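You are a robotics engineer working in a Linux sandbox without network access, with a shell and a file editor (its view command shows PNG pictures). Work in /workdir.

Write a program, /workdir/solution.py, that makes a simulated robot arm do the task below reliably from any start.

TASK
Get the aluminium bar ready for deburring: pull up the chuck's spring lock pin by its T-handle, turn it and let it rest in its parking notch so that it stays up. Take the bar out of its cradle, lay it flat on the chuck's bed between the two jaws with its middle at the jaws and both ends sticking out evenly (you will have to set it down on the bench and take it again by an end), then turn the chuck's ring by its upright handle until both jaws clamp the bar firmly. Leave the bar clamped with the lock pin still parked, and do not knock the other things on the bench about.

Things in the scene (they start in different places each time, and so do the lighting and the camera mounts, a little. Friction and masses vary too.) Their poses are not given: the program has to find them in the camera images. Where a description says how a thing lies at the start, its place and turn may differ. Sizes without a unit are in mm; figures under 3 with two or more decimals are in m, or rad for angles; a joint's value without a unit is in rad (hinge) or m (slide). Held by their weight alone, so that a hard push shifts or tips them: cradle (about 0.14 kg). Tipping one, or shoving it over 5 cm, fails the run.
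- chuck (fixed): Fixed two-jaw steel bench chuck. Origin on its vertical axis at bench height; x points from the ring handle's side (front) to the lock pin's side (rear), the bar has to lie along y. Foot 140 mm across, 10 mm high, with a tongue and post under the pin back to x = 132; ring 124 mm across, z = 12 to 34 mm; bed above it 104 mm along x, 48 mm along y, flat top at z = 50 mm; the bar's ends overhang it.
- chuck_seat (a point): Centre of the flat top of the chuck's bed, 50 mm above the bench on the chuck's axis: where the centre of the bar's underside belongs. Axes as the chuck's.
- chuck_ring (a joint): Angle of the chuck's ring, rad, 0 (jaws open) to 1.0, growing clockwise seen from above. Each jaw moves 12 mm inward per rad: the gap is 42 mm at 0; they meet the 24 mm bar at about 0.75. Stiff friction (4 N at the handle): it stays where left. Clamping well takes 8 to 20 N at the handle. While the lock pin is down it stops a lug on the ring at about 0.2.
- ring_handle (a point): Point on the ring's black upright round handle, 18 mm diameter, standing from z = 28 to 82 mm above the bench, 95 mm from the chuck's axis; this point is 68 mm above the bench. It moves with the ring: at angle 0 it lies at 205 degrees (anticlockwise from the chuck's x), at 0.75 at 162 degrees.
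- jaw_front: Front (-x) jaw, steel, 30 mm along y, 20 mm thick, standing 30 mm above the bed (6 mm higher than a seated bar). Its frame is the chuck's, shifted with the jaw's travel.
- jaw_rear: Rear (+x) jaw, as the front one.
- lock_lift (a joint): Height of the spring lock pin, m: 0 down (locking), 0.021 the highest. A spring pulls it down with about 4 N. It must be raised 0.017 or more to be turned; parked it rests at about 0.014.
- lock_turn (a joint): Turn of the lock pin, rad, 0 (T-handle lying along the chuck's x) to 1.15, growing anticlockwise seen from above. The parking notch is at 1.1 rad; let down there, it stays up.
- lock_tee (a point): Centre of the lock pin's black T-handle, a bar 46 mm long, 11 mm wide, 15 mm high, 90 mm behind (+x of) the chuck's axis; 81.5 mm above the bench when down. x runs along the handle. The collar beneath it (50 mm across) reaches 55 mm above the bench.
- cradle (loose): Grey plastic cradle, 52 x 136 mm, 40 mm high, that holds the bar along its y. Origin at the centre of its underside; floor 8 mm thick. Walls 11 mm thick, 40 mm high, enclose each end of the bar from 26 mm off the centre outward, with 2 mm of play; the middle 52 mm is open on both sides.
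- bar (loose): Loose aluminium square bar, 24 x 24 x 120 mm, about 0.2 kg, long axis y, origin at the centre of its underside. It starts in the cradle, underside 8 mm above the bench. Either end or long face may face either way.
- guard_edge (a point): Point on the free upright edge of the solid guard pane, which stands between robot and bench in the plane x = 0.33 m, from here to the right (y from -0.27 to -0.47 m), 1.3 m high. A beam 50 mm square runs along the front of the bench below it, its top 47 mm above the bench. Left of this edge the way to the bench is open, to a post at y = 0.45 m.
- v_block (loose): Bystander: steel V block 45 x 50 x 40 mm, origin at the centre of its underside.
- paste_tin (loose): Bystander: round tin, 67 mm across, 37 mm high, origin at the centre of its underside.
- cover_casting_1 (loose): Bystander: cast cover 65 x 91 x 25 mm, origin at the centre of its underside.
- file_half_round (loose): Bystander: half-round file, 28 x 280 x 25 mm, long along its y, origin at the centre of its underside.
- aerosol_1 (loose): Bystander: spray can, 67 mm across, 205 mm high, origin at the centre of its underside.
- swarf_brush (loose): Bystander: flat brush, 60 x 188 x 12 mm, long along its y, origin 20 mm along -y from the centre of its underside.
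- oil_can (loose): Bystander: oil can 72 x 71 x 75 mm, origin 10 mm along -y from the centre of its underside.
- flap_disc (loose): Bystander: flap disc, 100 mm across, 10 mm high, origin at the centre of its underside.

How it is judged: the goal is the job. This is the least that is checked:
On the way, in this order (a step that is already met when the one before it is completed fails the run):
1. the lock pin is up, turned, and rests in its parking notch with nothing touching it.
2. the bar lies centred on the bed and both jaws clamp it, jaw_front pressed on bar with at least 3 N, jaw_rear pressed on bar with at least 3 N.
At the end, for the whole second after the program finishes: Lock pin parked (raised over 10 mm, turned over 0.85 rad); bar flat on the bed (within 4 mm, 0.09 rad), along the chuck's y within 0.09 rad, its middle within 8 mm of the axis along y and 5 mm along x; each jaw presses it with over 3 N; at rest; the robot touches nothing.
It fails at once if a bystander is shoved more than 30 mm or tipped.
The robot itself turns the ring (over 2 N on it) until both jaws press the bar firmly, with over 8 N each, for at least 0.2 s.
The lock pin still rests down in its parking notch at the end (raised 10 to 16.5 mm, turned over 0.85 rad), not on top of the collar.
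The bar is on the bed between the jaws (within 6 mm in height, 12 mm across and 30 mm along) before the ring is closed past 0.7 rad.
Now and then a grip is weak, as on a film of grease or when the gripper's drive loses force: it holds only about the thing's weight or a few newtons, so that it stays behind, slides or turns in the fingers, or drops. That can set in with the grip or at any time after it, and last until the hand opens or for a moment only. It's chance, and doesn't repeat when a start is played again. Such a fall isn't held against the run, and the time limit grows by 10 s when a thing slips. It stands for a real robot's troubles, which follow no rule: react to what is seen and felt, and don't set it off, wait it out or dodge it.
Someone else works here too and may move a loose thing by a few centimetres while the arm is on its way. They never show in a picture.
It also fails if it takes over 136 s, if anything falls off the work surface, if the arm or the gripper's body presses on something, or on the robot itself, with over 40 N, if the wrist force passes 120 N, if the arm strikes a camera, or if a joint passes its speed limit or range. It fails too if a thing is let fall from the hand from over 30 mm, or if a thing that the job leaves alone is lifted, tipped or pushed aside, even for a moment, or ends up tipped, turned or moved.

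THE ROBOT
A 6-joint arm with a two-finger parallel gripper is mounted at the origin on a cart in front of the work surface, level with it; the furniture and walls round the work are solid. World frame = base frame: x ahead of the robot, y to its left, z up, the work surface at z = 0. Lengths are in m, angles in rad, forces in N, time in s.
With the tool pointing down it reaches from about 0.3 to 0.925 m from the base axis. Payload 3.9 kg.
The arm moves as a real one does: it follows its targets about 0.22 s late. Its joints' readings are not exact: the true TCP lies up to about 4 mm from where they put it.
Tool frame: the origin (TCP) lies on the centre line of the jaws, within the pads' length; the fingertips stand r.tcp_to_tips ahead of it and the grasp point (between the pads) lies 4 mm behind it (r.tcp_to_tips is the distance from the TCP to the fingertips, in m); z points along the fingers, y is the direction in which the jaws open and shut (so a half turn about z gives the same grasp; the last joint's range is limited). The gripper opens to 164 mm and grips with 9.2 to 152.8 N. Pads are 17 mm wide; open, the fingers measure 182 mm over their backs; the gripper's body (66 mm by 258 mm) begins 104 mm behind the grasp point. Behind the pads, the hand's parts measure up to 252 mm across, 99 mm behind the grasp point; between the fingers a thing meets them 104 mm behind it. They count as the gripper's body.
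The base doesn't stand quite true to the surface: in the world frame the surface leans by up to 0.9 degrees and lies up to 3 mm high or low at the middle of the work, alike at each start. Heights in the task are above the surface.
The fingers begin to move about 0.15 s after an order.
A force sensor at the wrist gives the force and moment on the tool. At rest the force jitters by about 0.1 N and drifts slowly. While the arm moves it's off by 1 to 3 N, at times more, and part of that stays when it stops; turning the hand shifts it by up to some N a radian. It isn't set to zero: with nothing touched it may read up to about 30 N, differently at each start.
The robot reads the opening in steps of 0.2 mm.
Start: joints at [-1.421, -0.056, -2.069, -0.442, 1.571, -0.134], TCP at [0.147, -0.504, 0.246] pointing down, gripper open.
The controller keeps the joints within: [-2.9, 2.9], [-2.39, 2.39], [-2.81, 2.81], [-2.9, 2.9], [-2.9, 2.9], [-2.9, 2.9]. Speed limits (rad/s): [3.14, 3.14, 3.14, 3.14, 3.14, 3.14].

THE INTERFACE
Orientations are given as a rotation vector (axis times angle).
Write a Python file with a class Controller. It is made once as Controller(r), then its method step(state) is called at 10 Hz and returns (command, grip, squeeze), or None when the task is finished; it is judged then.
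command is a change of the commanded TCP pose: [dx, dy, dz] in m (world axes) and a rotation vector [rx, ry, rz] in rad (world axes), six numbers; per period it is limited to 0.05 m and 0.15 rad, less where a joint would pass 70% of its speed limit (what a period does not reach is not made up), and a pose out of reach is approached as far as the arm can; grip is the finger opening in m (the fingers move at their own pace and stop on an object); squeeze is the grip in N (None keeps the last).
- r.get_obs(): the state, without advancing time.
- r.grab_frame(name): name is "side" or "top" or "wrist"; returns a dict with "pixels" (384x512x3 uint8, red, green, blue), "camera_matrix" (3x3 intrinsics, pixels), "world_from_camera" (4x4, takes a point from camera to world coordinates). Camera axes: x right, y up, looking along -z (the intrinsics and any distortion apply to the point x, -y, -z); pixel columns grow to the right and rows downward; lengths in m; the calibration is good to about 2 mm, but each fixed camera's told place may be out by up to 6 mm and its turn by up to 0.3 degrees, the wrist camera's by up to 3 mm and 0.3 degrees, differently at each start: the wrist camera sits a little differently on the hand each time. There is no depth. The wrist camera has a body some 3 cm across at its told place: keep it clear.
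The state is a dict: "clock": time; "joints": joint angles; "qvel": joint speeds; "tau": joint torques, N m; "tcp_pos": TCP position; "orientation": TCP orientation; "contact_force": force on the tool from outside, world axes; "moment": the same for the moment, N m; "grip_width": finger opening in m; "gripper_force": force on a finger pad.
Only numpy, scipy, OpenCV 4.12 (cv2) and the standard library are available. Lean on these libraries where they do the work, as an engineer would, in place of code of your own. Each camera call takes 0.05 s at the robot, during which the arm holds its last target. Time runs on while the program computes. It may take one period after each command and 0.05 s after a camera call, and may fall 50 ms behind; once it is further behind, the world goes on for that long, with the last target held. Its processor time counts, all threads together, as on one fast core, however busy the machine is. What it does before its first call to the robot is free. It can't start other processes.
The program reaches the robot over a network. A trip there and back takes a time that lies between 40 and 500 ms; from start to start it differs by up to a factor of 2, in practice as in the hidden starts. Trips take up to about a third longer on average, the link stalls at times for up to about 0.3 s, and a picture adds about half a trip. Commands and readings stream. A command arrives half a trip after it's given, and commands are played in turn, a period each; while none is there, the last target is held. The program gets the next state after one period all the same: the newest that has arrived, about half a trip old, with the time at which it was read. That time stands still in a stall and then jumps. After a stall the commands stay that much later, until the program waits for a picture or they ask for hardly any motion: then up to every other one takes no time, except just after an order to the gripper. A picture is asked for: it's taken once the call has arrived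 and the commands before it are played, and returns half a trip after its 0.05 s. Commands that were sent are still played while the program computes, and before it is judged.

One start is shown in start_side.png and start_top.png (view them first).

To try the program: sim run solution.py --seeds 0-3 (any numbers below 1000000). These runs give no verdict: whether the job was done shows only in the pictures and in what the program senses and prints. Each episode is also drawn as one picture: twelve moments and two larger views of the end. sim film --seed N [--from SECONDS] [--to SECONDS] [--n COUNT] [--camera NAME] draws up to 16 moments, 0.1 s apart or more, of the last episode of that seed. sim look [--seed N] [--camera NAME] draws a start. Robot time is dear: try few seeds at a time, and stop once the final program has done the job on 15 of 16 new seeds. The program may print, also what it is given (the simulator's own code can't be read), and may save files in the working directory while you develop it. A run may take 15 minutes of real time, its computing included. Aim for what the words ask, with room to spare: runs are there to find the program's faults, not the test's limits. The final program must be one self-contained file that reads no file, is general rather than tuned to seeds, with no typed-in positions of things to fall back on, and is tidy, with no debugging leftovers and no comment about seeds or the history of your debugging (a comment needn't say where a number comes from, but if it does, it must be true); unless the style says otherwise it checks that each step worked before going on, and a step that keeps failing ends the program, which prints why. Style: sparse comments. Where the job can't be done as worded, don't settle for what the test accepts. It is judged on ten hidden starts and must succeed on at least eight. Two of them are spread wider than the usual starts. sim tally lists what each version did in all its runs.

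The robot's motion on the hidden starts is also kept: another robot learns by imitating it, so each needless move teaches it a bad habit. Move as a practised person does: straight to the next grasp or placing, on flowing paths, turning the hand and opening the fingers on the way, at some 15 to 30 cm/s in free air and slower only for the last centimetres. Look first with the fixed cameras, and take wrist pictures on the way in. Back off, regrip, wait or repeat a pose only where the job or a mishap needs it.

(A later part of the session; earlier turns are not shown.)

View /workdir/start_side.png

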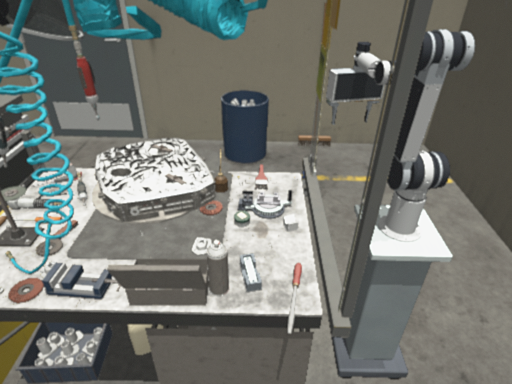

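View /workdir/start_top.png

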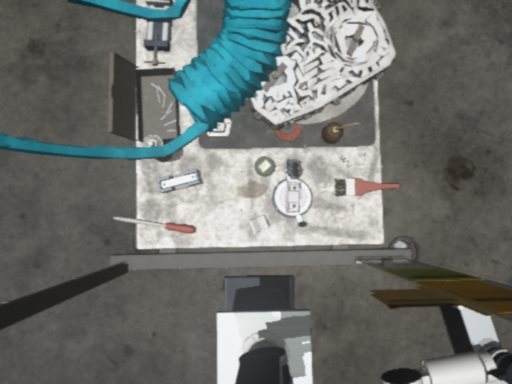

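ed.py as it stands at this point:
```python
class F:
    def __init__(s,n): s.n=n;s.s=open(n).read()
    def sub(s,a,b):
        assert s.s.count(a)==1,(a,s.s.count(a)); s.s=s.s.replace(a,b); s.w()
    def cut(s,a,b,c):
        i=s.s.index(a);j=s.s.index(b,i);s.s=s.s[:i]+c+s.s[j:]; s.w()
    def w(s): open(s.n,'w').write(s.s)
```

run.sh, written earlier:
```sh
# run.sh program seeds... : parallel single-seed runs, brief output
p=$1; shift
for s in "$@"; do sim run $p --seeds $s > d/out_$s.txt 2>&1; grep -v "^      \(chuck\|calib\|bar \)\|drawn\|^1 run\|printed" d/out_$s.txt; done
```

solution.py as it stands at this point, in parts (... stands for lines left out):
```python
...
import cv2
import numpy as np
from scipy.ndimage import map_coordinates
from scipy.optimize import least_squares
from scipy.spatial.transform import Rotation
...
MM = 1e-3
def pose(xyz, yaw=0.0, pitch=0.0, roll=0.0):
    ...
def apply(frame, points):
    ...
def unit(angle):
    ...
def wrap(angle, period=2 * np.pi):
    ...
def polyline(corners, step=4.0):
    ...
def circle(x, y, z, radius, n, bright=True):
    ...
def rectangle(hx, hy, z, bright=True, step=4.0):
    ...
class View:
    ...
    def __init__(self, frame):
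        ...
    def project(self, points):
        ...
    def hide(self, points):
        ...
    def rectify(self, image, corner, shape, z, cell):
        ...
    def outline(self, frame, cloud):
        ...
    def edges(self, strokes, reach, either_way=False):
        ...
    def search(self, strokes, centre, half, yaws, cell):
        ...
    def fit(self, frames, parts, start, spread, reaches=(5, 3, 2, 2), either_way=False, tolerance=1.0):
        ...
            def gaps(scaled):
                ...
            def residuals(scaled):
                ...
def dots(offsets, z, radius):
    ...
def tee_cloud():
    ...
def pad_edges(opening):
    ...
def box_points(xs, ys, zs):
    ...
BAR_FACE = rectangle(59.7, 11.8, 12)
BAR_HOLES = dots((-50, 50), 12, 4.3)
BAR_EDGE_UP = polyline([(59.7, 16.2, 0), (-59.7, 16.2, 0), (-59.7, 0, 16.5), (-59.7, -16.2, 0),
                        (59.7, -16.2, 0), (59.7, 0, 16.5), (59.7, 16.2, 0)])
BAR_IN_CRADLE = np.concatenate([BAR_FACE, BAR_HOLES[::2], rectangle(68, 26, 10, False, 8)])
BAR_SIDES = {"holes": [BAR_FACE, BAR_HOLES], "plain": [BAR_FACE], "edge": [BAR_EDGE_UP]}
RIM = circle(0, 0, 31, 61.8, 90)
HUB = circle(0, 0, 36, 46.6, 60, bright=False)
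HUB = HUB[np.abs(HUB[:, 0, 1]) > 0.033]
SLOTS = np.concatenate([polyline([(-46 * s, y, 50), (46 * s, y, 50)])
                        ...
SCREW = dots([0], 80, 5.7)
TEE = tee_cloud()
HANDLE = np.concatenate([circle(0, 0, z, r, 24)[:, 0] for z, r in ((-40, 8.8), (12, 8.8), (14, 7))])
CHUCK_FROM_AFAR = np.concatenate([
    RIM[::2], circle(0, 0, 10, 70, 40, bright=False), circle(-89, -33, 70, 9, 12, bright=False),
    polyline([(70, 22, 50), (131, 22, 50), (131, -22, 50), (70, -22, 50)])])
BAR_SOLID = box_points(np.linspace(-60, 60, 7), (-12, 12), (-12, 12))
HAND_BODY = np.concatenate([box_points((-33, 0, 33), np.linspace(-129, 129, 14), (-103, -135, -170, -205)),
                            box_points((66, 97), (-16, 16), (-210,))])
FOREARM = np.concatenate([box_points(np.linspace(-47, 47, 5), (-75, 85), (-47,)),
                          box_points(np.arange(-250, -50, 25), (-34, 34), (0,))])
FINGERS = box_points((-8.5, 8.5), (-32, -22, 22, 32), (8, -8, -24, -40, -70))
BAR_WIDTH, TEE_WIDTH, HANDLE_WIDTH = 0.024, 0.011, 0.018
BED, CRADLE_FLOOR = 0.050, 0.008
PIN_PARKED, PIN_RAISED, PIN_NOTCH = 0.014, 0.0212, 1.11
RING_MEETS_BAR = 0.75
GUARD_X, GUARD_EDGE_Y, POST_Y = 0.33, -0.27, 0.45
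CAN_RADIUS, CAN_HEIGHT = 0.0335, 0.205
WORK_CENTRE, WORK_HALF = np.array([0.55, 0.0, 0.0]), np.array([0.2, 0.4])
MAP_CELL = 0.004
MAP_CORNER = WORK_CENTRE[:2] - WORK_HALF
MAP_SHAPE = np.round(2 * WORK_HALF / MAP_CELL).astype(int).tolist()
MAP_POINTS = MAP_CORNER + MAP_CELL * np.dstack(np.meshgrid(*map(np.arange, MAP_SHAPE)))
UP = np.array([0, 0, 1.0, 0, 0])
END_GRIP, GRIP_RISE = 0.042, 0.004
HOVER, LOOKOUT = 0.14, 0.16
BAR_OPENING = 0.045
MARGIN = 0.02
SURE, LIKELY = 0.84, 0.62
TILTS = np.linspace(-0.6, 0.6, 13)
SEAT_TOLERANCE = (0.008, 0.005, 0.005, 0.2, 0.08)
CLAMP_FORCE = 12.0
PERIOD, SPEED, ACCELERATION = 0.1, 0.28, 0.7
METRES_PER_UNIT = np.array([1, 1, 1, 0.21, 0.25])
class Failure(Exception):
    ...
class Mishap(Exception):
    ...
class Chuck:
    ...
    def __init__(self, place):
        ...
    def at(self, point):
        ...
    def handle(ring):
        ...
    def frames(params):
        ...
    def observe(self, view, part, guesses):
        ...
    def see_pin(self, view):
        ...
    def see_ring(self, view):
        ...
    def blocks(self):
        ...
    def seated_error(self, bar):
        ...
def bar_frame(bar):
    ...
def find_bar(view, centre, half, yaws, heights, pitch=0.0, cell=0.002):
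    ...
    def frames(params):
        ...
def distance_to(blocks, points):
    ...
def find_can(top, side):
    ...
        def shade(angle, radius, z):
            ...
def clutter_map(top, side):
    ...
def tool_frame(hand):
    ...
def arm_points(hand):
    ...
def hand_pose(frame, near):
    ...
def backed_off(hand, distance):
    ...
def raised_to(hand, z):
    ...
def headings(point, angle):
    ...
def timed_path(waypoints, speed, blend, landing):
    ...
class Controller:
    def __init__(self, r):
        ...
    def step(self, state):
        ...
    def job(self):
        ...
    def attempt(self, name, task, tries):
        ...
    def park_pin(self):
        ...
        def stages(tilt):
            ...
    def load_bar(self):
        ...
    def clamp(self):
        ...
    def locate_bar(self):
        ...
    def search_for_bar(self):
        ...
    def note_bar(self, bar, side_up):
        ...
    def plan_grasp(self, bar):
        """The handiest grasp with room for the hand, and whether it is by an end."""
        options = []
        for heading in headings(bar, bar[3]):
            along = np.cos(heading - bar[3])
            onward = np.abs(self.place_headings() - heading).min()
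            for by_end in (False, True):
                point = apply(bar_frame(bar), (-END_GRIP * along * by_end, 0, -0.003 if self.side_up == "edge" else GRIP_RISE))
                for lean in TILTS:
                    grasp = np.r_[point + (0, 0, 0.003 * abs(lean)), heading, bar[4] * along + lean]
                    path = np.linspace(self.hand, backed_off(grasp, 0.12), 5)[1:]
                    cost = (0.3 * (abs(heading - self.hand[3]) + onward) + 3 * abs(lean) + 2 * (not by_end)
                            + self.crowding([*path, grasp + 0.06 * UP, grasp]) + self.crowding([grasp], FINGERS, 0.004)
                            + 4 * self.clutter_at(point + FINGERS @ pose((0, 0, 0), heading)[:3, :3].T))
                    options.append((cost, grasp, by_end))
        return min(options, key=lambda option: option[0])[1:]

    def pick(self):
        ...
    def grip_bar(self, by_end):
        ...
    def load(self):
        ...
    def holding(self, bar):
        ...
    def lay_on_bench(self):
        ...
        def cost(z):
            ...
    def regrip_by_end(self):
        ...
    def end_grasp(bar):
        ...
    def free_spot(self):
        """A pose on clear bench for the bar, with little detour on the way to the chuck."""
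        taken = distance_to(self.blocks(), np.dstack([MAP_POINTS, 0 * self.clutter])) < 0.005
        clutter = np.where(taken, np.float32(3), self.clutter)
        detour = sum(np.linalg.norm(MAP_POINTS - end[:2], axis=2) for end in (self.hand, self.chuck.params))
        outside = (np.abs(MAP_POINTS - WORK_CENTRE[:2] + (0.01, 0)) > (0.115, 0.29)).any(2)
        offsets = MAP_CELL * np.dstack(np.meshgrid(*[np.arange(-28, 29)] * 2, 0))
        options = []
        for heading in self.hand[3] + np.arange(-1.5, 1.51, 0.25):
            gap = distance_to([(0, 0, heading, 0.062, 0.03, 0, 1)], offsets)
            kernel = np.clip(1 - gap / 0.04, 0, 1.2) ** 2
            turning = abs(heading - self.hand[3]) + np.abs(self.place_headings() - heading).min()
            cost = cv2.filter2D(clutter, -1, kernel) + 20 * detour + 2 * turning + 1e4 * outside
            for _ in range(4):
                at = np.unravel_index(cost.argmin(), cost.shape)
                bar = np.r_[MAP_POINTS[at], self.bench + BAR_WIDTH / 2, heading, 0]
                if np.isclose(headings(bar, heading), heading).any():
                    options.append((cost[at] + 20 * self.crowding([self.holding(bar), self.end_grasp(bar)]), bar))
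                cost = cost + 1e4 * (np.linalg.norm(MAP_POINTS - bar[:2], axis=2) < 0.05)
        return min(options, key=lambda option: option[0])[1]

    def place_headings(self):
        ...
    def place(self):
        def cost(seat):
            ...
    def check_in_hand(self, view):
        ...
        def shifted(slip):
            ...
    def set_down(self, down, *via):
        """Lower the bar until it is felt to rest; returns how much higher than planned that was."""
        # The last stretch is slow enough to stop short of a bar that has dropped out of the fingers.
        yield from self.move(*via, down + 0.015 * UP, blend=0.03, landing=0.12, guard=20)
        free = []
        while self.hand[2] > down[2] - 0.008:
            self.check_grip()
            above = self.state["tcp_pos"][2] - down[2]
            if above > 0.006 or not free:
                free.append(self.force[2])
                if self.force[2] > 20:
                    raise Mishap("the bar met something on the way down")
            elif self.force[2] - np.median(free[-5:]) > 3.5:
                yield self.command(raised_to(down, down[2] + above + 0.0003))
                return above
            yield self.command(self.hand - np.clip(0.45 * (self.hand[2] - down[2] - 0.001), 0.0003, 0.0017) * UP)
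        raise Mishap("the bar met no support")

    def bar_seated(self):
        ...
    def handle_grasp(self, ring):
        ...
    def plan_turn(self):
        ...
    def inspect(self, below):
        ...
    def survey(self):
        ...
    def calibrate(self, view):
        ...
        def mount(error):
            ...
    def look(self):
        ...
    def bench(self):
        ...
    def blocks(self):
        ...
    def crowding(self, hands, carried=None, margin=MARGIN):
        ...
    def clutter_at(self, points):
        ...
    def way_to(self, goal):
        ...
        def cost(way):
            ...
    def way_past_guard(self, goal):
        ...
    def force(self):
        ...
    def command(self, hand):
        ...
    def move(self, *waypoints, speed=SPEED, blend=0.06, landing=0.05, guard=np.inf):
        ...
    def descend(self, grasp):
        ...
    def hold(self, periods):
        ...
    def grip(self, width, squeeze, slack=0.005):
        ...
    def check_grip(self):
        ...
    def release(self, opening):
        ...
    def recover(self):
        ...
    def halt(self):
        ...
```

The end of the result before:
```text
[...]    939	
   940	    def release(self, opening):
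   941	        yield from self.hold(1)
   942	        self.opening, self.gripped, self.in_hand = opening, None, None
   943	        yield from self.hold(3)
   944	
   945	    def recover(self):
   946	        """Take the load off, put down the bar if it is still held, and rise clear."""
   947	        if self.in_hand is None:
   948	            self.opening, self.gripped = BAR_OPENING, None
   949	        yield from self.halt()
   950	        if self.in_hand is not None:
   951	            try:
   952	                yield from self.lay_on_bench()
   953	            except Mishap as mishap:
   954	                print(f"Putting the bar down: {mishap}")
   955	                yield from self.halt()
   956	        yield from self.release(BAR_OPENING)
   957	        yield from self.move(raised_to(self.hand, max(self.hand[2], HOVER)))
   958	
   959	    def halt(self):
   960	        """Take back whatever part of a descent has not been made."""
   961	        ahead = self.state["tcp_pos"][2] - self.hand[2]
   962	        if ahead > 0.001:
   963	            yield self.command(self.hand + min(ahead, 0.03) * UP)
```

```bash
cd /workdir && cat d/out_17.txt | tail -30; cat show.py; python3 show.py -1 48 58 1 | head -120; cat run.sh dev.py
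```

```text
import pickle,sys,glob,numpy as np
np.set_printoptions(precision=2,suppress=True,linewidth=200,sign=' ',floatmode='fixed')
from lg import load;L,P,X=load(sys.argv[1])
a,b=float(sys.argv[2]),float(sys.argv[3]);k=int(sys.argv[4]) if len(sys.argv)>4 else 1
L=[l for l in L if a<=l[0]['clock']<=b];F0,M0=L[0][0]['contact_force'],L[0][0]['moment']
for st,h,g,w in L[::k]:
    print('%.2f z%.1f h%.2f'%(st['clock'],h[2]*1000,h[3]),(st['tcp_pos']-h[:3])*1000,'F',st['contact_force']-F0,'M',st['moment']-M0,'w%.1f f%.0f'%(st['grip_width']*1000,st['gripper_force']),w[-30:])
48.05 z18.1 h-1.42 [  2.49 -14.30  63.57] F [ 0.00  0.00  0.00] M [ 0.00  0.00  0.00] w45.0 f0 mpt/load_bar/pick/descend/move
48.14 z15.4 h-1.42 [  1.97 -10.15  55.35] F [-0.32 -0.83 -0.04] M [ 0.03 -0.00  0.01] w45.0 f0 mpt/load_bar/pick/descend/move
48.25 z13.9 h-1.42 [ 1.19 -5.51 40.75] F [-0.51 -0.98 -1.89] M [ 0.08 -0.02 -0.01] w45.0 f0 mpt/load_bar/pick/descend/move
48.34 z13.9 h-1.42 [ 0.51 -2.98 27.95] F [-1.24  0.40 -1.52] M [ 0.06  0.00 -0.00] w45.0 f0 ad_bar/pick/grip_bar/grip/hold
48.44 z13.9 h-1.42 [ 0.07 -1.59 17.07] F [-0.24 -0.41 -1.56] M [ 0.05  0.02  0.00] w45.0 f0 ad_bar/pick/grip_bar/grip/hold
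48.55 z13.9 h-1.42 [-0.05 -0.91  9.18] F [-0.59  0.12 -1.29] M [ 0.05  0.01  0.01] w45.0 f0 ad_bar/pick/grip_bar/grip/hold
48.64 z13.9 h-1.42 [ 0.00 -0.62  5.08] F [ 0.05 -0.34 -1.52] M [ 0.06 -0.01  0.01] w45.0 f0 ad_bar/pick/grip_bar/grip/hold
48.74 z13.9 h-1.42 [ 0.05 -0.43  2.47] F [-0.66 -0.80 -1.37] M [ 0.06 -0.01  0.02] w45.0 f0 ad_bar/pick/grip_bar/grip/hold
48.84 z13.9 h-1.42 [ 0.10 -0.32  1.29] F [-0.51 -0.43 -1.49] M [ 0.05 -0.02  0.01] w45.0 f0 ad_bar/pick/grip_bar/grip/hold
48.94 z13.9 h-1.42 [ 0.13 -0.27  0.80] F [-0.44 -0.67 -0.87] M [ 0.05 -0.02 -0.01] w37.0 f0 ad_bar/pick/grip_bar/grip/hold
49.05 z17.2 h-1.42 [ 0.15 -0.23 -2.72] F [-0.69 -0.35 -0.36] M [ 0.04  0.08 -0.02] w23.4 f80 attempt/load_bar/place/move
49.15 z26.8 h-1.42 [  0.23  -0.24 -12.37] F [-1.36 -0.37  1.45] M [ 0.06  0.22 -0.02] w23.4 f80 attempt/load_bar/place/move
49.24 z43.0 h-1.42 [  0.26  -0.24 -28.56] F [-1.51 -0.43  2.55] M [ 0.03  0.26 -0.01] w23.4 f80 attempt/load_bar/place/move
49.33 z65.7 h-1.42 [  0.28  -0.23 -51.22] F [-1.62 -0.63  3.48] M [ 0.06  0.33 -0.01] w23.4 f80 attempt/load_bar/place/move
49.45 z92.5 h-1.42 [  0.10  -0.28 -78.02] F [-0.23 -0.43 -2.10] M [ 0.03 -0.08  0.02] w23.4 f80 attempt/load_bar/place/move
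49.54 z115.3 h-1.42 [ -0.89  -4.53 -99.23] F [-0.18 -0.67 -4.80] M [ 0.13  0.01  0.00] w23.4 f80 attempt/load_bar/place/move
49.65 z130.2 h-1.43 [  -0.93  -15.43 -106.55] F [ 0.47 -0.72 -4.49] M [ 0.11  0.03 -0.02] w23.4 f80 attempt/load_bar/place/move
49.74 z138.5 h-1.45 [   0.55  -33.45 -102.70] F [-0.22  0.13 -4.85] M [ 0.11 -0.00  0.01] w23.4 f80 attempt/load_bar/place/move
49.85 z140.0 h-1.48 [  2.41 -58.39 -84.12] F [-0.13 -0.62 -3.72] M [ 0.07  0.00 -0.02] w23.4 f80 attempt/load_bar/place/move
49.95 z140.0 h-1.50 [  4.47 -83.94 -61.58] F [-0.38  0.11 -1.92] M [ 0.04 -0.01 -0.01] w23.4 f80 attempt/load_bar/place/move
50.04 z140.0 h-1.53 [   6.15 -106.99  -41.41] F [-0.96 -1.74 -1.99] M [-0.01 -0.00  0.01] w23.4 f80 attempt/load_bar/place/move
50.14 z140.0 h-1.55 [   6.97 -121.04  -23.53] F [-0.14 -1.09 -2.23] M [-0.05 -0.02 -0.00] w23.4 f80 attempt/load_bar/place/move
50.25 z140.0 h-1.56 [   6.90 -121.25  -10.76] F [-1.22 -2.38 -2.02] M [-0.06 -0.02 -0.01] w23.4 f80 attempt/load_bar/place/move
50.35 z140.0 h-1.57 [   6.17 -110.44   -4.86] F [ 0.79 -0.97 -2.77] M [-0.00 -0.01 -0.03] w23.4 f80 attempt/load_bar/place/move
50.44 z140.0 h-1.58 [  5.08 -92.14  -2.11] F [-0.34 -0.91 -2.56] M [ 0.07  0.02 -0.03] w23.4 f80 attempt/load_bar/place/move
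50.54 z136.9 h-1.58 [  3.78 -67.66   2.58] F [-0.75 -0.93 -4.45] M [ 0.14 -0.01 -0.03] w23.4 f80 t/load_bar/place/set_down/move
51.07 z128.1 h-1.58 [-0.51 -2.18 12.19] F [-0.38  0.04 -3.24] M [ 0.12  0.00 -0.09] w23.4 f80 t/load_bar/place/set_down/move
51.17 z113.3 h-1.58 [-0.69 -1.08 26.99] F [-0.17 -0.26 -3.49] M [ 0.11 -0.01 -0.09] w23.4 f80 t/load_bar/place/set_down/move
51.27 z98.2 h-1.58 [-0.69 -0.60 42.09] F [-0.87 -0.08 -3.09] M [ 0.08 -0.02 -0.08] w23.4 f80 t/load_bar/place/set_down/move
51.37 z89.0 h-1.58 [-0.77 -0.42 50.66] F [-0.83 -0.28 -3.50] M [ 0.08  0.03 -0.09] w23.4 f80 t/load_bar/place/set_down/move
51.48 z84.8 h-1.58 [ 0.43 -0.02 52.91] F [ 0.15 -0.11 -2.01] M [ 0.07 -0.04 -0.11] w23.4 f80 t/load_bar/place/set_down/move
51.57 z83.1 h-1.58 [  0.60   0.07  48.38] F [ 0.34  0.74 -1.47] M [ 0.06  0.00 -0.09] w23.4 f80 t/load_bar/place/set_down/move
51.67 z81.4 h-1.58 [  0.53   0.03  38.82] F [-0.64 -0.48 -2.65] M [ 0.07 -0.01 -0.09] w23.4 f80 ttempt/load_bar/place/set_down
51.77 z79.7 h-1.58 [ 0.38 -0.01 26.81] F [-0.95 -0.25 -3.29] M [ 0.09 -0.01 -0.07] w23.4 f80 ttempt/load_bar/place/set_down
51.88 z78.0 h-1.58 [ 0.14 -0.07 18.22] F [-0.52 -0.31 -4.00] M [ 0.09 -0.01 -0.09] w23.4 f80 ttempt/load_bar/place/set_down
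51.98 z76.3 h-1.58 [ 0.07 -0.11 13.35] F [ 0.03 -0.87 -3.64] M [ 0.08  0.00 -0.08] w23.4 f80 ttempt/load_bar/place/set_down
52.08 z74.6 h-1.58 [ 0.15 -0.13 11.28] F [-0.51 -0.57 -3.57] M [ 0.10 -0.00 -0.07] w23.4 f80 ttempt/load_bar/place/set_down
52.17 z72.9 h-1.58 [ 0.23 -0.14 10.51] F [-0.87 -0.33 -3.04] M [ 0.00  0.03 -0.09] w23.6 f45 ttempt/load_bar/place/set_down
52.27 z71.2 h-1.58 [ 0.39 -0.18 10.48] F [-0.19  0.05 -1.97] M [-0.04  0.02 -0.11] w24.0 f13 ttempt/load_bar/place/set_down
52.37 z70.3 h-1.58 [ 0.31 -0.20  9.50] F [-0.07 -0.45 -2.04] M [-0.02 -0.00 -0.09] w24.0 f12 ttempt/load_bar/place/set_down
52.47 z69.7 h-1.58 [ 0.22 -0.23  8.16] F [ 0.03 -0.32 -1.74] M [-0.00 -0.01 -0.09] w24.0 f12 ttempt/load_bar/place/set_down
52.58 z69.4 h-1.58 [ 0.16 -0.24  6.52] F [-0.46 -0.09 -1.60] M [-0.01 -0.00 -0.07] w24.0 f12 ttempt/load_bar/place/set_down
52.67 z69.1 h-1.58 [ 0.13 -0.24  5.06] F [-0.28 -0.44 -1.40] M [ 0.02  0.02 -0.08] w24.0 f12 ttempt/load_bar/place/set_down
52.77 z68.8 h-1.58 [ 0.09 -0.25  3.87] F [-0.46 -0.27 -1.65] M [ 0.03  0.02 -0.09] w24.0 f12 ttempt/load_bar/place/set_down
52.87 z68.5 h-1.58 [ 0.05 -0.26  2.91] F [-0.18 -0.02 -1.53] M [ 0.03  0.02 -0.10] w24.0 f12 ttempt/load_bar/place/set_down
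52.98 z68.2 h-1.58 [ 0.06 -0.26  2.35] F [ 0.12 -0.78 -1.72] M [ 0.06  0.04 -0.06] w24.0 f12 ttempt/load_bar/place/set_down
53.08 z67.9 h-1.58 [ 0.07 -0.25  2.13] F [-0.43 -0.31 -1.28] M [ 0.06  0.03 -0.07] w24.0 f12 ttempt/load_bar/place/set_down
53.17 z67.6 h-1.58 [ 0.08 -0.26  2.08] F [ 0.10 -0.23 -1.53] M [ 0.06  0.03 -0.09] w24.0 f12 ttempt/load_bar/place/set_down
53.27 z67.3 h-1.58 [ 0.07 -0.26  2.01] F [ 0.06 -0.43 -1.65] M [ 0.06  0.02 -0.08] w24.0 f12 ttempt/load_bar/place/set_down
53.37 z67.0 h-1.58 [ 0.07 -0.24  2.02] F [ 0.04 -0.64 -1.17] M [ 0.07  0.03 -0.07] w24.0 f12 ttempt/load_bar/place/set_down
53.48 z66.7 h-1.58 [ 0.10 -0.19  2.02] F [-0.12 -0.41 -0.41] M [-0.01  0.10 -0.10] w24.0 f12 ttempt/load_bar/place/set_down
53.57 z66.4 h-1.58 [ 0.17 -0.17  2.14] F [-0.58 -0.61  0.39] M [ 0.00  0.19 -0.10] w24.0 f12 ttempt/load_bar/place/set_down
53.67 z66.1 h-1.58 [ 0.16 -0.17  2.13] F [-0.46 -0.22  0.29] M [ 0.01  0.13 -0.09] w24.0 f12 ttempt/load_bar/place/set_down
53.77 z65.8 h-1.58 [ 0.14 -0.18  2.10] F [-0.33  0.01  0.22] M [-0.00  0.10 -0.10] w24.0 f12 ttempt/load_bar/place/set_down
53.87 z65.5 h-1.58 [ 0.12 -0.18  2.07] F [-0.27 -0.06  0.15] M [-0.00  0.06 -0.11] w24.0 f12 ttempt/load_bar/place/set_down
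53.97 z65.2 h-1.58 [ 0.11 -0.19  2.05] F [-0.16 -0.20  0.25] M [-0.01  0.04 -0.10] w24.0 f12 ttempt/load_bar/place/set_down
54.07 z64.9 h-1.58 [ 0.10 -0.18  2.04] F [-0.27 -0.20  0.32] M [ 0.01  0.01 -0.09] w24.0 f12 ttempt/load_bar/place/set_down
54.17 z64.6 h-1.58 [ 0.08 -0.19  2.00] F [-0.03 -0.20  0.31] M [-0.01 -0.01 -0.09] w24.0 f12 ttempt/load_bar/place/set_down
54.27 z64.3 h-1.58 [ 0.08 -0.19  2.02] F [-0.26 -0.19  0.29] M [-0.01 -0.02 -0.10] w24.0 f12 ttempt/load_bar/place/set_down
54.37 z64.0 h-1.58 [ 0.07 -0.17  2.02] F [ 0.15 -0.13  0.22] M [ 0.00 -0.04 -0.11] w24.0 f12 ttempt/load_bar/place/set_down
54.48 z63.7 h-1.58 [ 0.07 -0.18  1.98] F [ 0.08 -0.15 -0.04] M [-0.01 -0.07 -0.09] w24.0 f12 ttempt/load_bar/place/set_down
54.58 z63.4 h-1.58 [ 0.06 -0.17  1.98] F [ 0.06 -0.42  0.24] M [-0.00 -0.06 -0.09] w24.0 f12 ttempt/load_bar/place/set_down
54.67 z63.1 h-1.58 [ 0.04 -0.14  1.98] F [-0.01 -0.03  0.09] M [-0.03 -0.09 -0.08] w24.0 f12 ttempt/load_bar/place/set_down
54.77 z62.8 h-1.58 [ 0.04 -0.12  2.00] F [ 0.38 -0.11  0.14] M [-0.01 -0.10 -0.10] w24.0 f12 ttempt/load_bar/place/set_down
54.88 z62.5 h-1.58 [ 0.03 -0.12  1.97] F [ 0.44 -0.43 -0.25] M [-0.01 -0.11 -0.07] w24.0 f12 ttempt/load_bar/place/set_down
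54.98 z62.2 h-1.58 [ 0.03 -0.12  1.97] F [ 0.59 -0.39 -0.01] M [-0.01 -0.12 -0.08] w24.0 f12 ttempt/load_bar/place/set_down
55.08 z61.9 h-1.58 [ 0.02 -0.12  1.97] F [ 0.40 -0.64  0.09] M [ 0.00 -0.13 -0.06] w24.0 f12 ttempt/load_bar/place/set_down
55.17 z61.6 h-1.58 [ 0.02 -0.12  1.99] F [ 0.50 -0.50 -0.10] M [-0.01 -0.12 -0.07] w24.0 f12 ttempt/load_bar/place/set_down
55.27 z61.3 h-1.58 [-0.00 -0.12  1.95] F [ 0.59 -0.14  0.24] M [-0.02 -0.09 -0.07] w24.0 f12 ttempt/load_bar/place/set_down
55.38 z61.0 h-1.58 [-0.00 -0.13  1.95] F [ 0.00 -0.48 -0.07] M [ 0.01 -0.10 -0.07] w24.0 f12 ttempt/load_bar/place/set_down
55.48 z60.7 h-1.58 [-0.00 -0.13  1.95] F [ 0.47 -0.78  0.09] M [ 0.01 -0.10 -0.06] w24.0 f12 ttempt/load_bar/place/set_down
55.57 z60.4 h-1.58 [ 0.00 -0.13  1.98] F [ 0.04 -0.42 -0.17] M [ 0.00 -0.10 -0.08] w24.0 f12 ttempt/load_bar/place/set_down
55.67 z60.1 h-1.58 [ 0.00 -0.12  1.98] F [ 0.10 -0.50  0.15] M [-0.01 -0.10 -0.07] w24.0 f12 ttempt/load_bar/place/set_down
55.77 z59.8 h-1.58 [-0.00 -0.13  1.95] F [ 0.05 -0.43 -0.03] M [-0.01 -0.07 -0.06] w24.0 f12 ttempt/load_bar/place/set_down
55.86 z61.5 h-1.58 [-0.00 -0.12  0.00] F [ 0.18 -0.72  0.19] M [ 0.00 -0.08 -0.05] w24.0 f12 attempt/recover/halt
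55.97 z65.0 h-1.58 [ 0.01 -0.12 -3.74] F [-0.03 -0.25  0.04] M [-0.00 -0.08 -0.07] w24.0 f12 ver/lay_on_bench/set_down/move
56.07 z75.0 h-1.58 [ -0.00  -0.13 -14.04] F [ 0.18 -0.48  0.19] M [ 0.01 -0.07 -0.08] w24.0 f12 ver/lay_on_bench/set_down/move
56.17 z91.7 h-1.58 [ -0.00  -0.12 -31.07] F [-0.40 -0.61 -0.10] M [ 0.01 -0.07 -0.07] w24.0 f12 ver/lay_on_bench/set_down/move
56.27 z112.3 h-1.58 [  0.22   0.74 -51.76] F [ 0.12 -0.89  0.02] M [ 0.00 -0.08 -0.08] w24.0 f12 ver/lay_on_bench/set_down/move
56.38 z125.5 h-1.61 [  1.10   6.33 -64.72] F [ 0.11 -0.35 -2.58] M [ 0.02 -0.04 -0.08] w24.0 f12 ver/lay_on_bench/set_down/move
56.48 z131.3 h-1.66 [  3.13  17.50 -67.68] F [-0.67  0.01 -3.83] M [-0.05  0.03 -0.08] w24.0 f12 ver/lay_on_bench/set_down/move
56.58 z131.5 h-1.73 [  7.94  34.54 -59.57] F [-1.24 -0.78 -3.69] M [-0.09 -0.00 -0.09] w24.0 f12 ver/lay_on_bench/set_down/move
56.67 z131.5 h-1.82 [ 13.34  54.36 -46.22] F [-0.55 -0.99 -4.41] M [ 0.09 -0.04 -0.09] w23.4 f80 ver/lay_on_bench/set_down/move
56.77 z131.5 h-1.91 [ 18.46  73.42 -31.41] F [-0.16  0.70 -3.67] M [ 0.17 -0.03 -0.10] w23.4 f80 ver/lay_on_bench/set_down/move
56.88 z131.5 h-1.99 [ 22.65  88.66 -16.04] F [-0.21  1.16 -2.04] M [ 0.21 -0.04 -0.10] w23.4 f80 ver/lay_on_bench/set_down/move
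56.96 z131.5 h-2.08 [ 26.79 101.29  -7.48] F [ 0.20  1.41 -1.95] M [ 0.22 -0.10 -0.11] w23.4 f80 ver/lay_on_bench/set_down/move
57.08 z131.5 h-2.17 [ 28.19 105.22  -1.86] F [ 0.68  0.02 -3.84] M [ 0.16 -0.00 -0.14] w23.4 f80 ver/lay_on_bench/set_down/move
57.17 z131.5 h-2.26 [ 28.98 109.23  -0.48] F [-1.30 -1.06 -2.71] M [ 0.10 -0.02 -0.18] w23.4 f80 ver/lay_on_bench/set_down/move
57.27 z131.5 h-2.34 [  29.12  110.31    0.05] F [-0.26 -1.91 -3.23] M [ 0.04  0.01 -0.25] w23.4 f80 ver/lay_on_bench/set_down/move
57.38 z131.5 h-2.43 [  28.90  109.06    0.38] F [ 0.62 -0.42 -2.63] M [ 0.02  0.01 -0.27] w23.4 f80 ver/lay_on_bench/set_down/move
57.48 z131.1 h-2.50 [  28.16  106.00    0.92] F [ 0.41 -0.60 -3.11] M [-0.00  0.02 -0.33] w23.4 f80 ver/lay_on_bench/set_down/move
57.58 z124.8 h-2.55 [ 25.92  97.21   7.31] F [ 0.39 -0.42 -3.30] M [-0.04  0.02 -0.33] w23.4 f80 ver/lay_on_bench/set_down/move
57.67 z110.9 h-2.57 [ 22.22  82.86  21.18] F [ 0.79 -0.18 -3.29] M [-0.03  0.04 -0.38] w23.4 f80 ver/lay_on_bench/set_down/move
57.77 z88.9 h-2.58 [ 17.30  63.81  43.20] F [-0.67 -1.38 -3.73] M [-0.07  0.05 -0.39] w23.4 f80 ver/lay_on_bench/set_down/move
57.88 z64.9 h-2.58 [ 12.34  44.73  67.08] F [-0.27 -0.84 -3.08] M [-0.10  0.08 -0.41] w23.4 f80 ver/lay_on_bench/set_down/move
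57.98 z47.5 h-2.58 [  8.07  27.96  83.32] F [ 0.10 -2.26 -3.03] M [-0.17  0.11 -0.43] w23.4 f80 ver/lay_on_bench/set_down/move
# run.sh program seeds... : parallel single-seed runs, brief output
p=$1; shift
for s in "$@"; do sim run $p --seeds $s > d/out_$s.txt 2>&1; grep -v "^      \(chuck\|calib\|bar \)\|drawn\|^1 run\|printed" d/out_$s.txt; done


import pickle, time, traceback, os
np.set_printoptions(precision=3, suppress=True, linewidth=200)
FAULT = None
class _R:
    def __init__(s, r, owner): s.r, s.o, s.tcp_to_tips = r, owner, r.tcp_to_tips
    def get_obs(s): return s.r.get_obs()
    def grab_frame(s, n):
        f = s.r.grab_frame(n); s.o._put(('pic', (n, f, s.r.get_obs()))); return f
_Base = Controller
class Controller(_Base):
    def __init__(s, r):
        n = 'd/log_%d_%d.pkl' % (time.time() * 1000, os.getpid()); print(n); s._f = open(n, 'wb'); s._n = 0; s._left = 0
        super().__init__(_R(r, s))
    def _put(s, x): pickle.dump(x, s._f); s._f.flush()
    def step(s, st):
        try: c = super().step(st)
        except Exception: print(traceback.format_exc()); c = None
        g, where = s.script, []
        while g is not None and getattr(g, 'gi_frame', None): where.append(g.gi_frame.f_code.co_name); g = g.gi_yieldfrom
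        where = '/'.join(where[1:])
        s._put(('st', (st, s.hand.copy(), s.opening, where)))
        if FAULT and c is not None:
            key, at, n, opening, squeeze = FAULT[0]
            s._n = s._n + 1 if where.endswith(key) and s.opening == 0 else 0
            if s._n == at: s._left = n; s._o = opening, squeeze; print('FAULT at', st['clock'], s.hand); FAULT.pop(0); s._n = -99
        if s._left > 0 and c is not None:
            s._left -= 1
            if s.opening == 0: c = (c[0], *s._o)
        return c
    def survey(s):
        super().survey(); s.bar[:4] += SHIFT
    def bar_seated(s):
        print('  seat', s.chuck.seated_error(s.bar) * 1000, s.chuck.params[6:] * 1000); return super().bar_seated()
SHIFT = (0, 0, 0, 0)
cat: d/out_17.txt: No such file or directory
```

```bash
cd /workdir && cp solution.py old_solution.txt && python3 - <<'E'
from ed import F
s=F('solution.py')
s.sub('''        raise Mishap("the bar met no support")
''','''        # In a weak grip the bar comes to rest unfelt and the pads slide on; the next picture checks it.
        return 0.0
''')
s.sub('''                point = apply(bar_frame(bar), (-END_GRIP * along * by_end, 0, -0.003 if self.side_up == "edge" else GRIP_RISE))
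''','''                point = apply(bar_frame(bar), (-END_GRIP * along * by_end, 0, rise))
''')
s.sub('''        options = []
        for heading in headings(bar, bar[3]):
''','''        rise = -0.003 if self.side_up == "edge" else GRIP_RISE
        options = []
        for heading in headings(bar, bar[3]):
''')
E
diff old_solution.txt solution.py; awk 'length>120' solution.py; python3 -m pyflakes solution.py 2>&1 | head; sim run solution.py --seeds 1000-1003
```

```text
639a640
>         rise = -0.003 if self.side_up == "edge" else GRIP_RISE
645c646
<                 point = apply(bar_frame(bar), (-END_GRIP * along * by_end, 0, -0.003 if self.side_up == "edge" else GRIP_RISE))
---
>                 point = apply(bar_frame(bar), (-END_GRIP * along * by_end, 0, rise))
774c775,776
<         raise Mishap("the bar met no support")
---
>         # In a weak grip the bar comes to rest unfelt and the pads slide on; the next picture checks it.
>         return 0.0
seed 1000: ran (38.09 s, 0.53 s of it while the program computed)
  peaks (forces smoothed over 0.04 s; joint_speed as a share of its limit): {'wrist_N': 32.91, 'joint_speed': 0.41}
  printed:
    Done: the bar is clamped and the lock pin is parked.
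seed 1001: ran (38.3 s, 0.51 s of it while the program computed)
  peaks (forces smoothed over 0.04 s; joint_speed as a share of its limit): {'wrist_N': 19.87, 'joint_speed': 0.34}
  printed:
    Done: the bar is clamped and the lock pin is parked.
seed 1002: ran (37.77 s, 0.62 s of it while the program computed)
  peaks (forces smoothed over 0.04 s; joint_speed as a share of its limit): {'wrist_N': 32.4, 'joint_speed': 0.43}
  printed:
    Done: the bar is clamped and the lock pin is parked.
seed 1003: ran (44.98 s, 0.91 s of it while the program computed)
  peaks (forces smoothed over 0.04 s; joint_speed as a share of its limit): {'wrist_N': 18.59, 'joint_speed': 0.37}
  printed:
    16.4 s, trying to lay the bar in the chuck: the grip was lost
    Done: the bar is clamped and the lock pin is parked.
seed 1000 drawn, picture: /workdir/pics/film_35_1000.png
seed 1001 drawn, picture: /workdir/pics/film_35_1001.png
seed 1002 drawn, picture: /workdir/pics/film_35_1002.png
seed 1003 drawn, picture: /workdir/pics/film_35_1003.png
4 run
```

View /workdir/pics/film_35_1003.png

View /workdir/pics/film_35_1001.png

```bash
cd /workdir && sim tally | tail -30; python3 -c "
import cv2;print(cv2.imread('pics/film_35_1000.png').shape)"
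```

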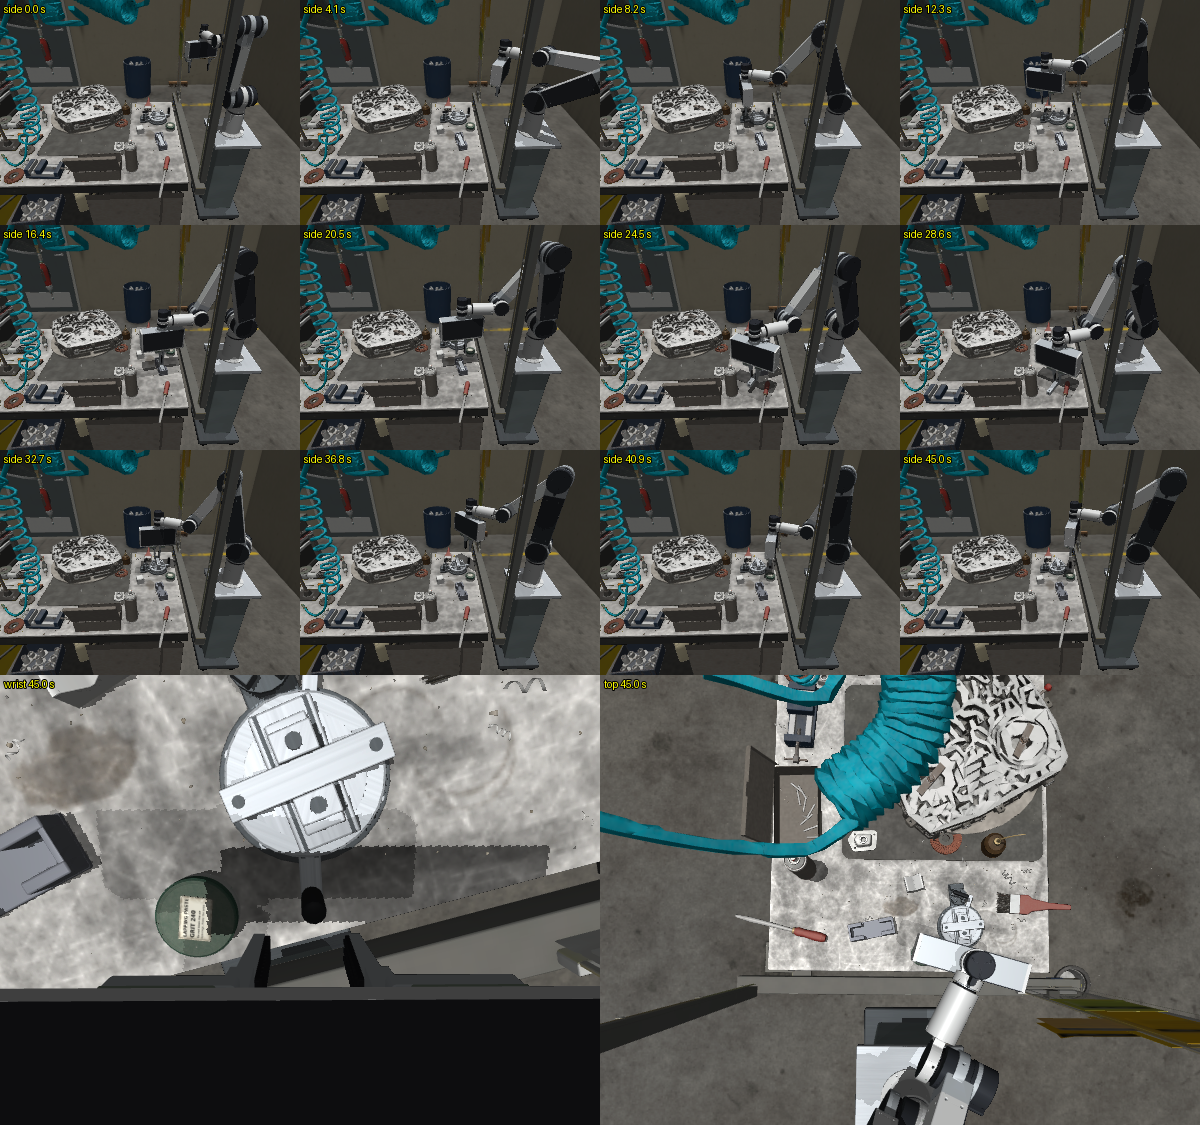

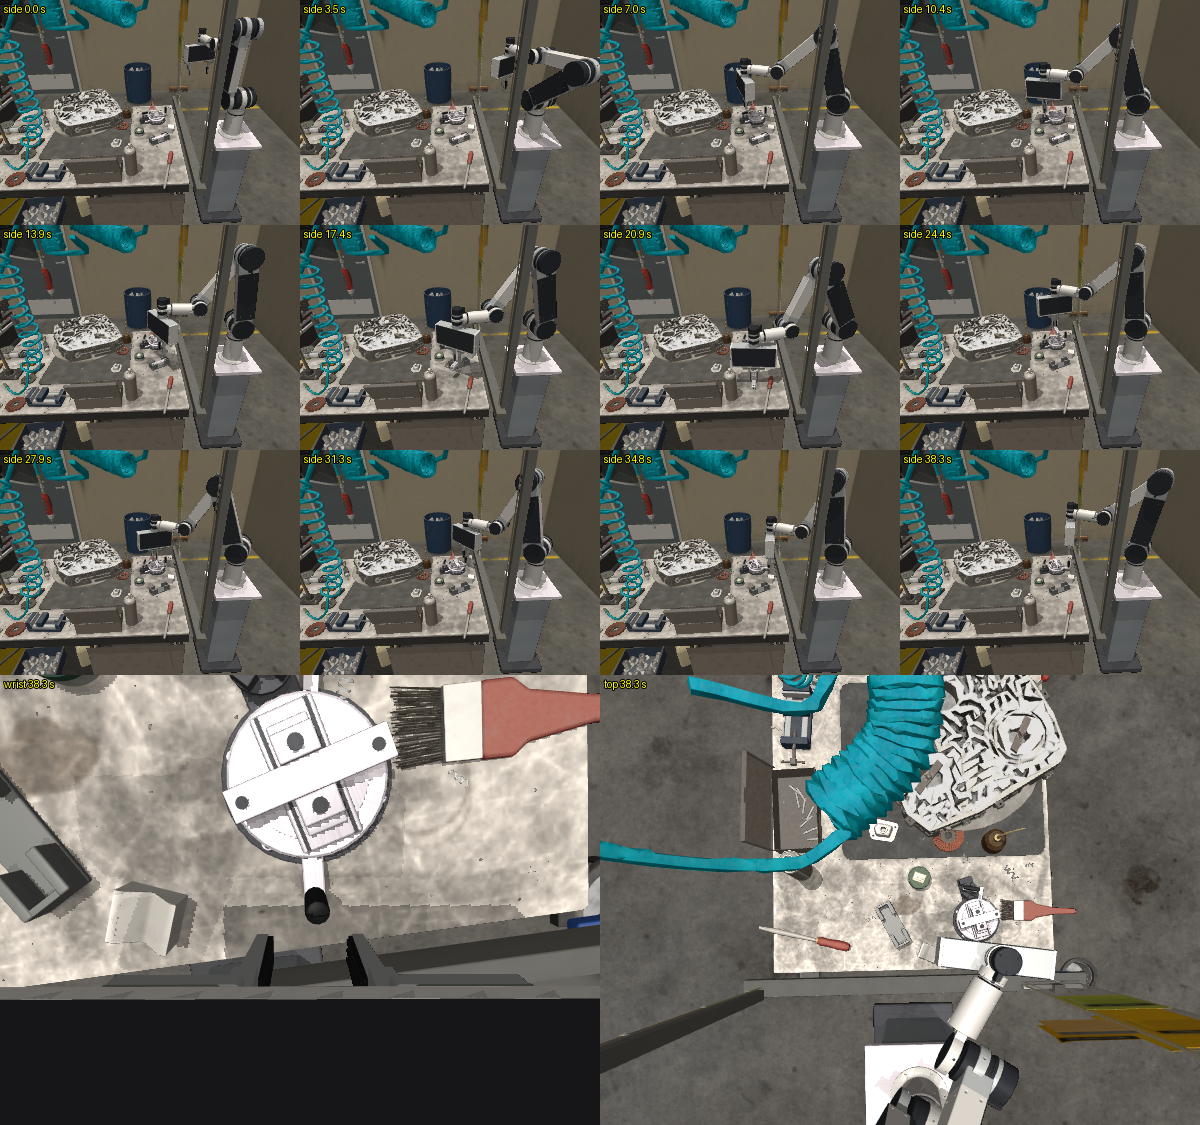

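```text
versions 1-4: 6 runs
version 5, trial.py: 4 runs, on seeds 111,134,162,184; peak wrist force 120 N, highest fall 0 mm, largest shift of a thing to be left alone 22 mm
version 6, trial.py: 7 runs, on seeds 3-8,162; peak wrist force 120 N, highest fall 25 mm, largest shift of a thing to be left alone 20 mm
version 7, trial.py: 6 runs, on seeds 8-11,109,162; peak wrist force 37 N, highest fall 0 mm, largest shift of a thing to be left alone 1 mm
version 8, ft.py: 1 runs, on seeds 12; peak wrist force 34 N, highest fall 0 mm, largest shift of a thing to be left alone 1 mm
version 9, ft.py: 1 runs, on seeds 13; peak wrist force 10 N, highest fall 4 mm, largest shift of a thing to be left alone 1 mm
version 10, ft.py: 1 runs, on seeds 14; peak wrist force 30 N, highest fall 0 mm, largest shift of a thing to be left alone 1 mm
version 11, ft.py: 1 runs, on seeds 13; peak wrist force 10 N, highest fall 4 mm, largest shift of a thing to be left alone 6 mm
version 12, ft.py: 1 runs, on seeds 13; peak wrist force 32 N, highest fall 106 mm, largest shift of a thing to be left alone 27 mm
version 13, ft.py: 1 runs, on seeds 15; peak wrist force 34 N, highest fall 0 mm, largest shift of a thing to be left alone 4 mm
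version 14, ft.py: 1 runs, on seeds 16; peak wrist force 32 N, highest fall 0 mm, largest shift of a thing to be left alone 0 mm
version 15, ft.py: 1 runs, on seeds 17; peak wrist force 30 N, highest fall 28 mm, largest shift of a thing to be left alone 2 mm
version 16, solution.py as it stands: 4 runs, on seeds 1000-1003; peak wrist force 33 N, highest fall 0 mm, largest shift of a thing to be left alone 3 mm
(1125, 1200, 3)
```

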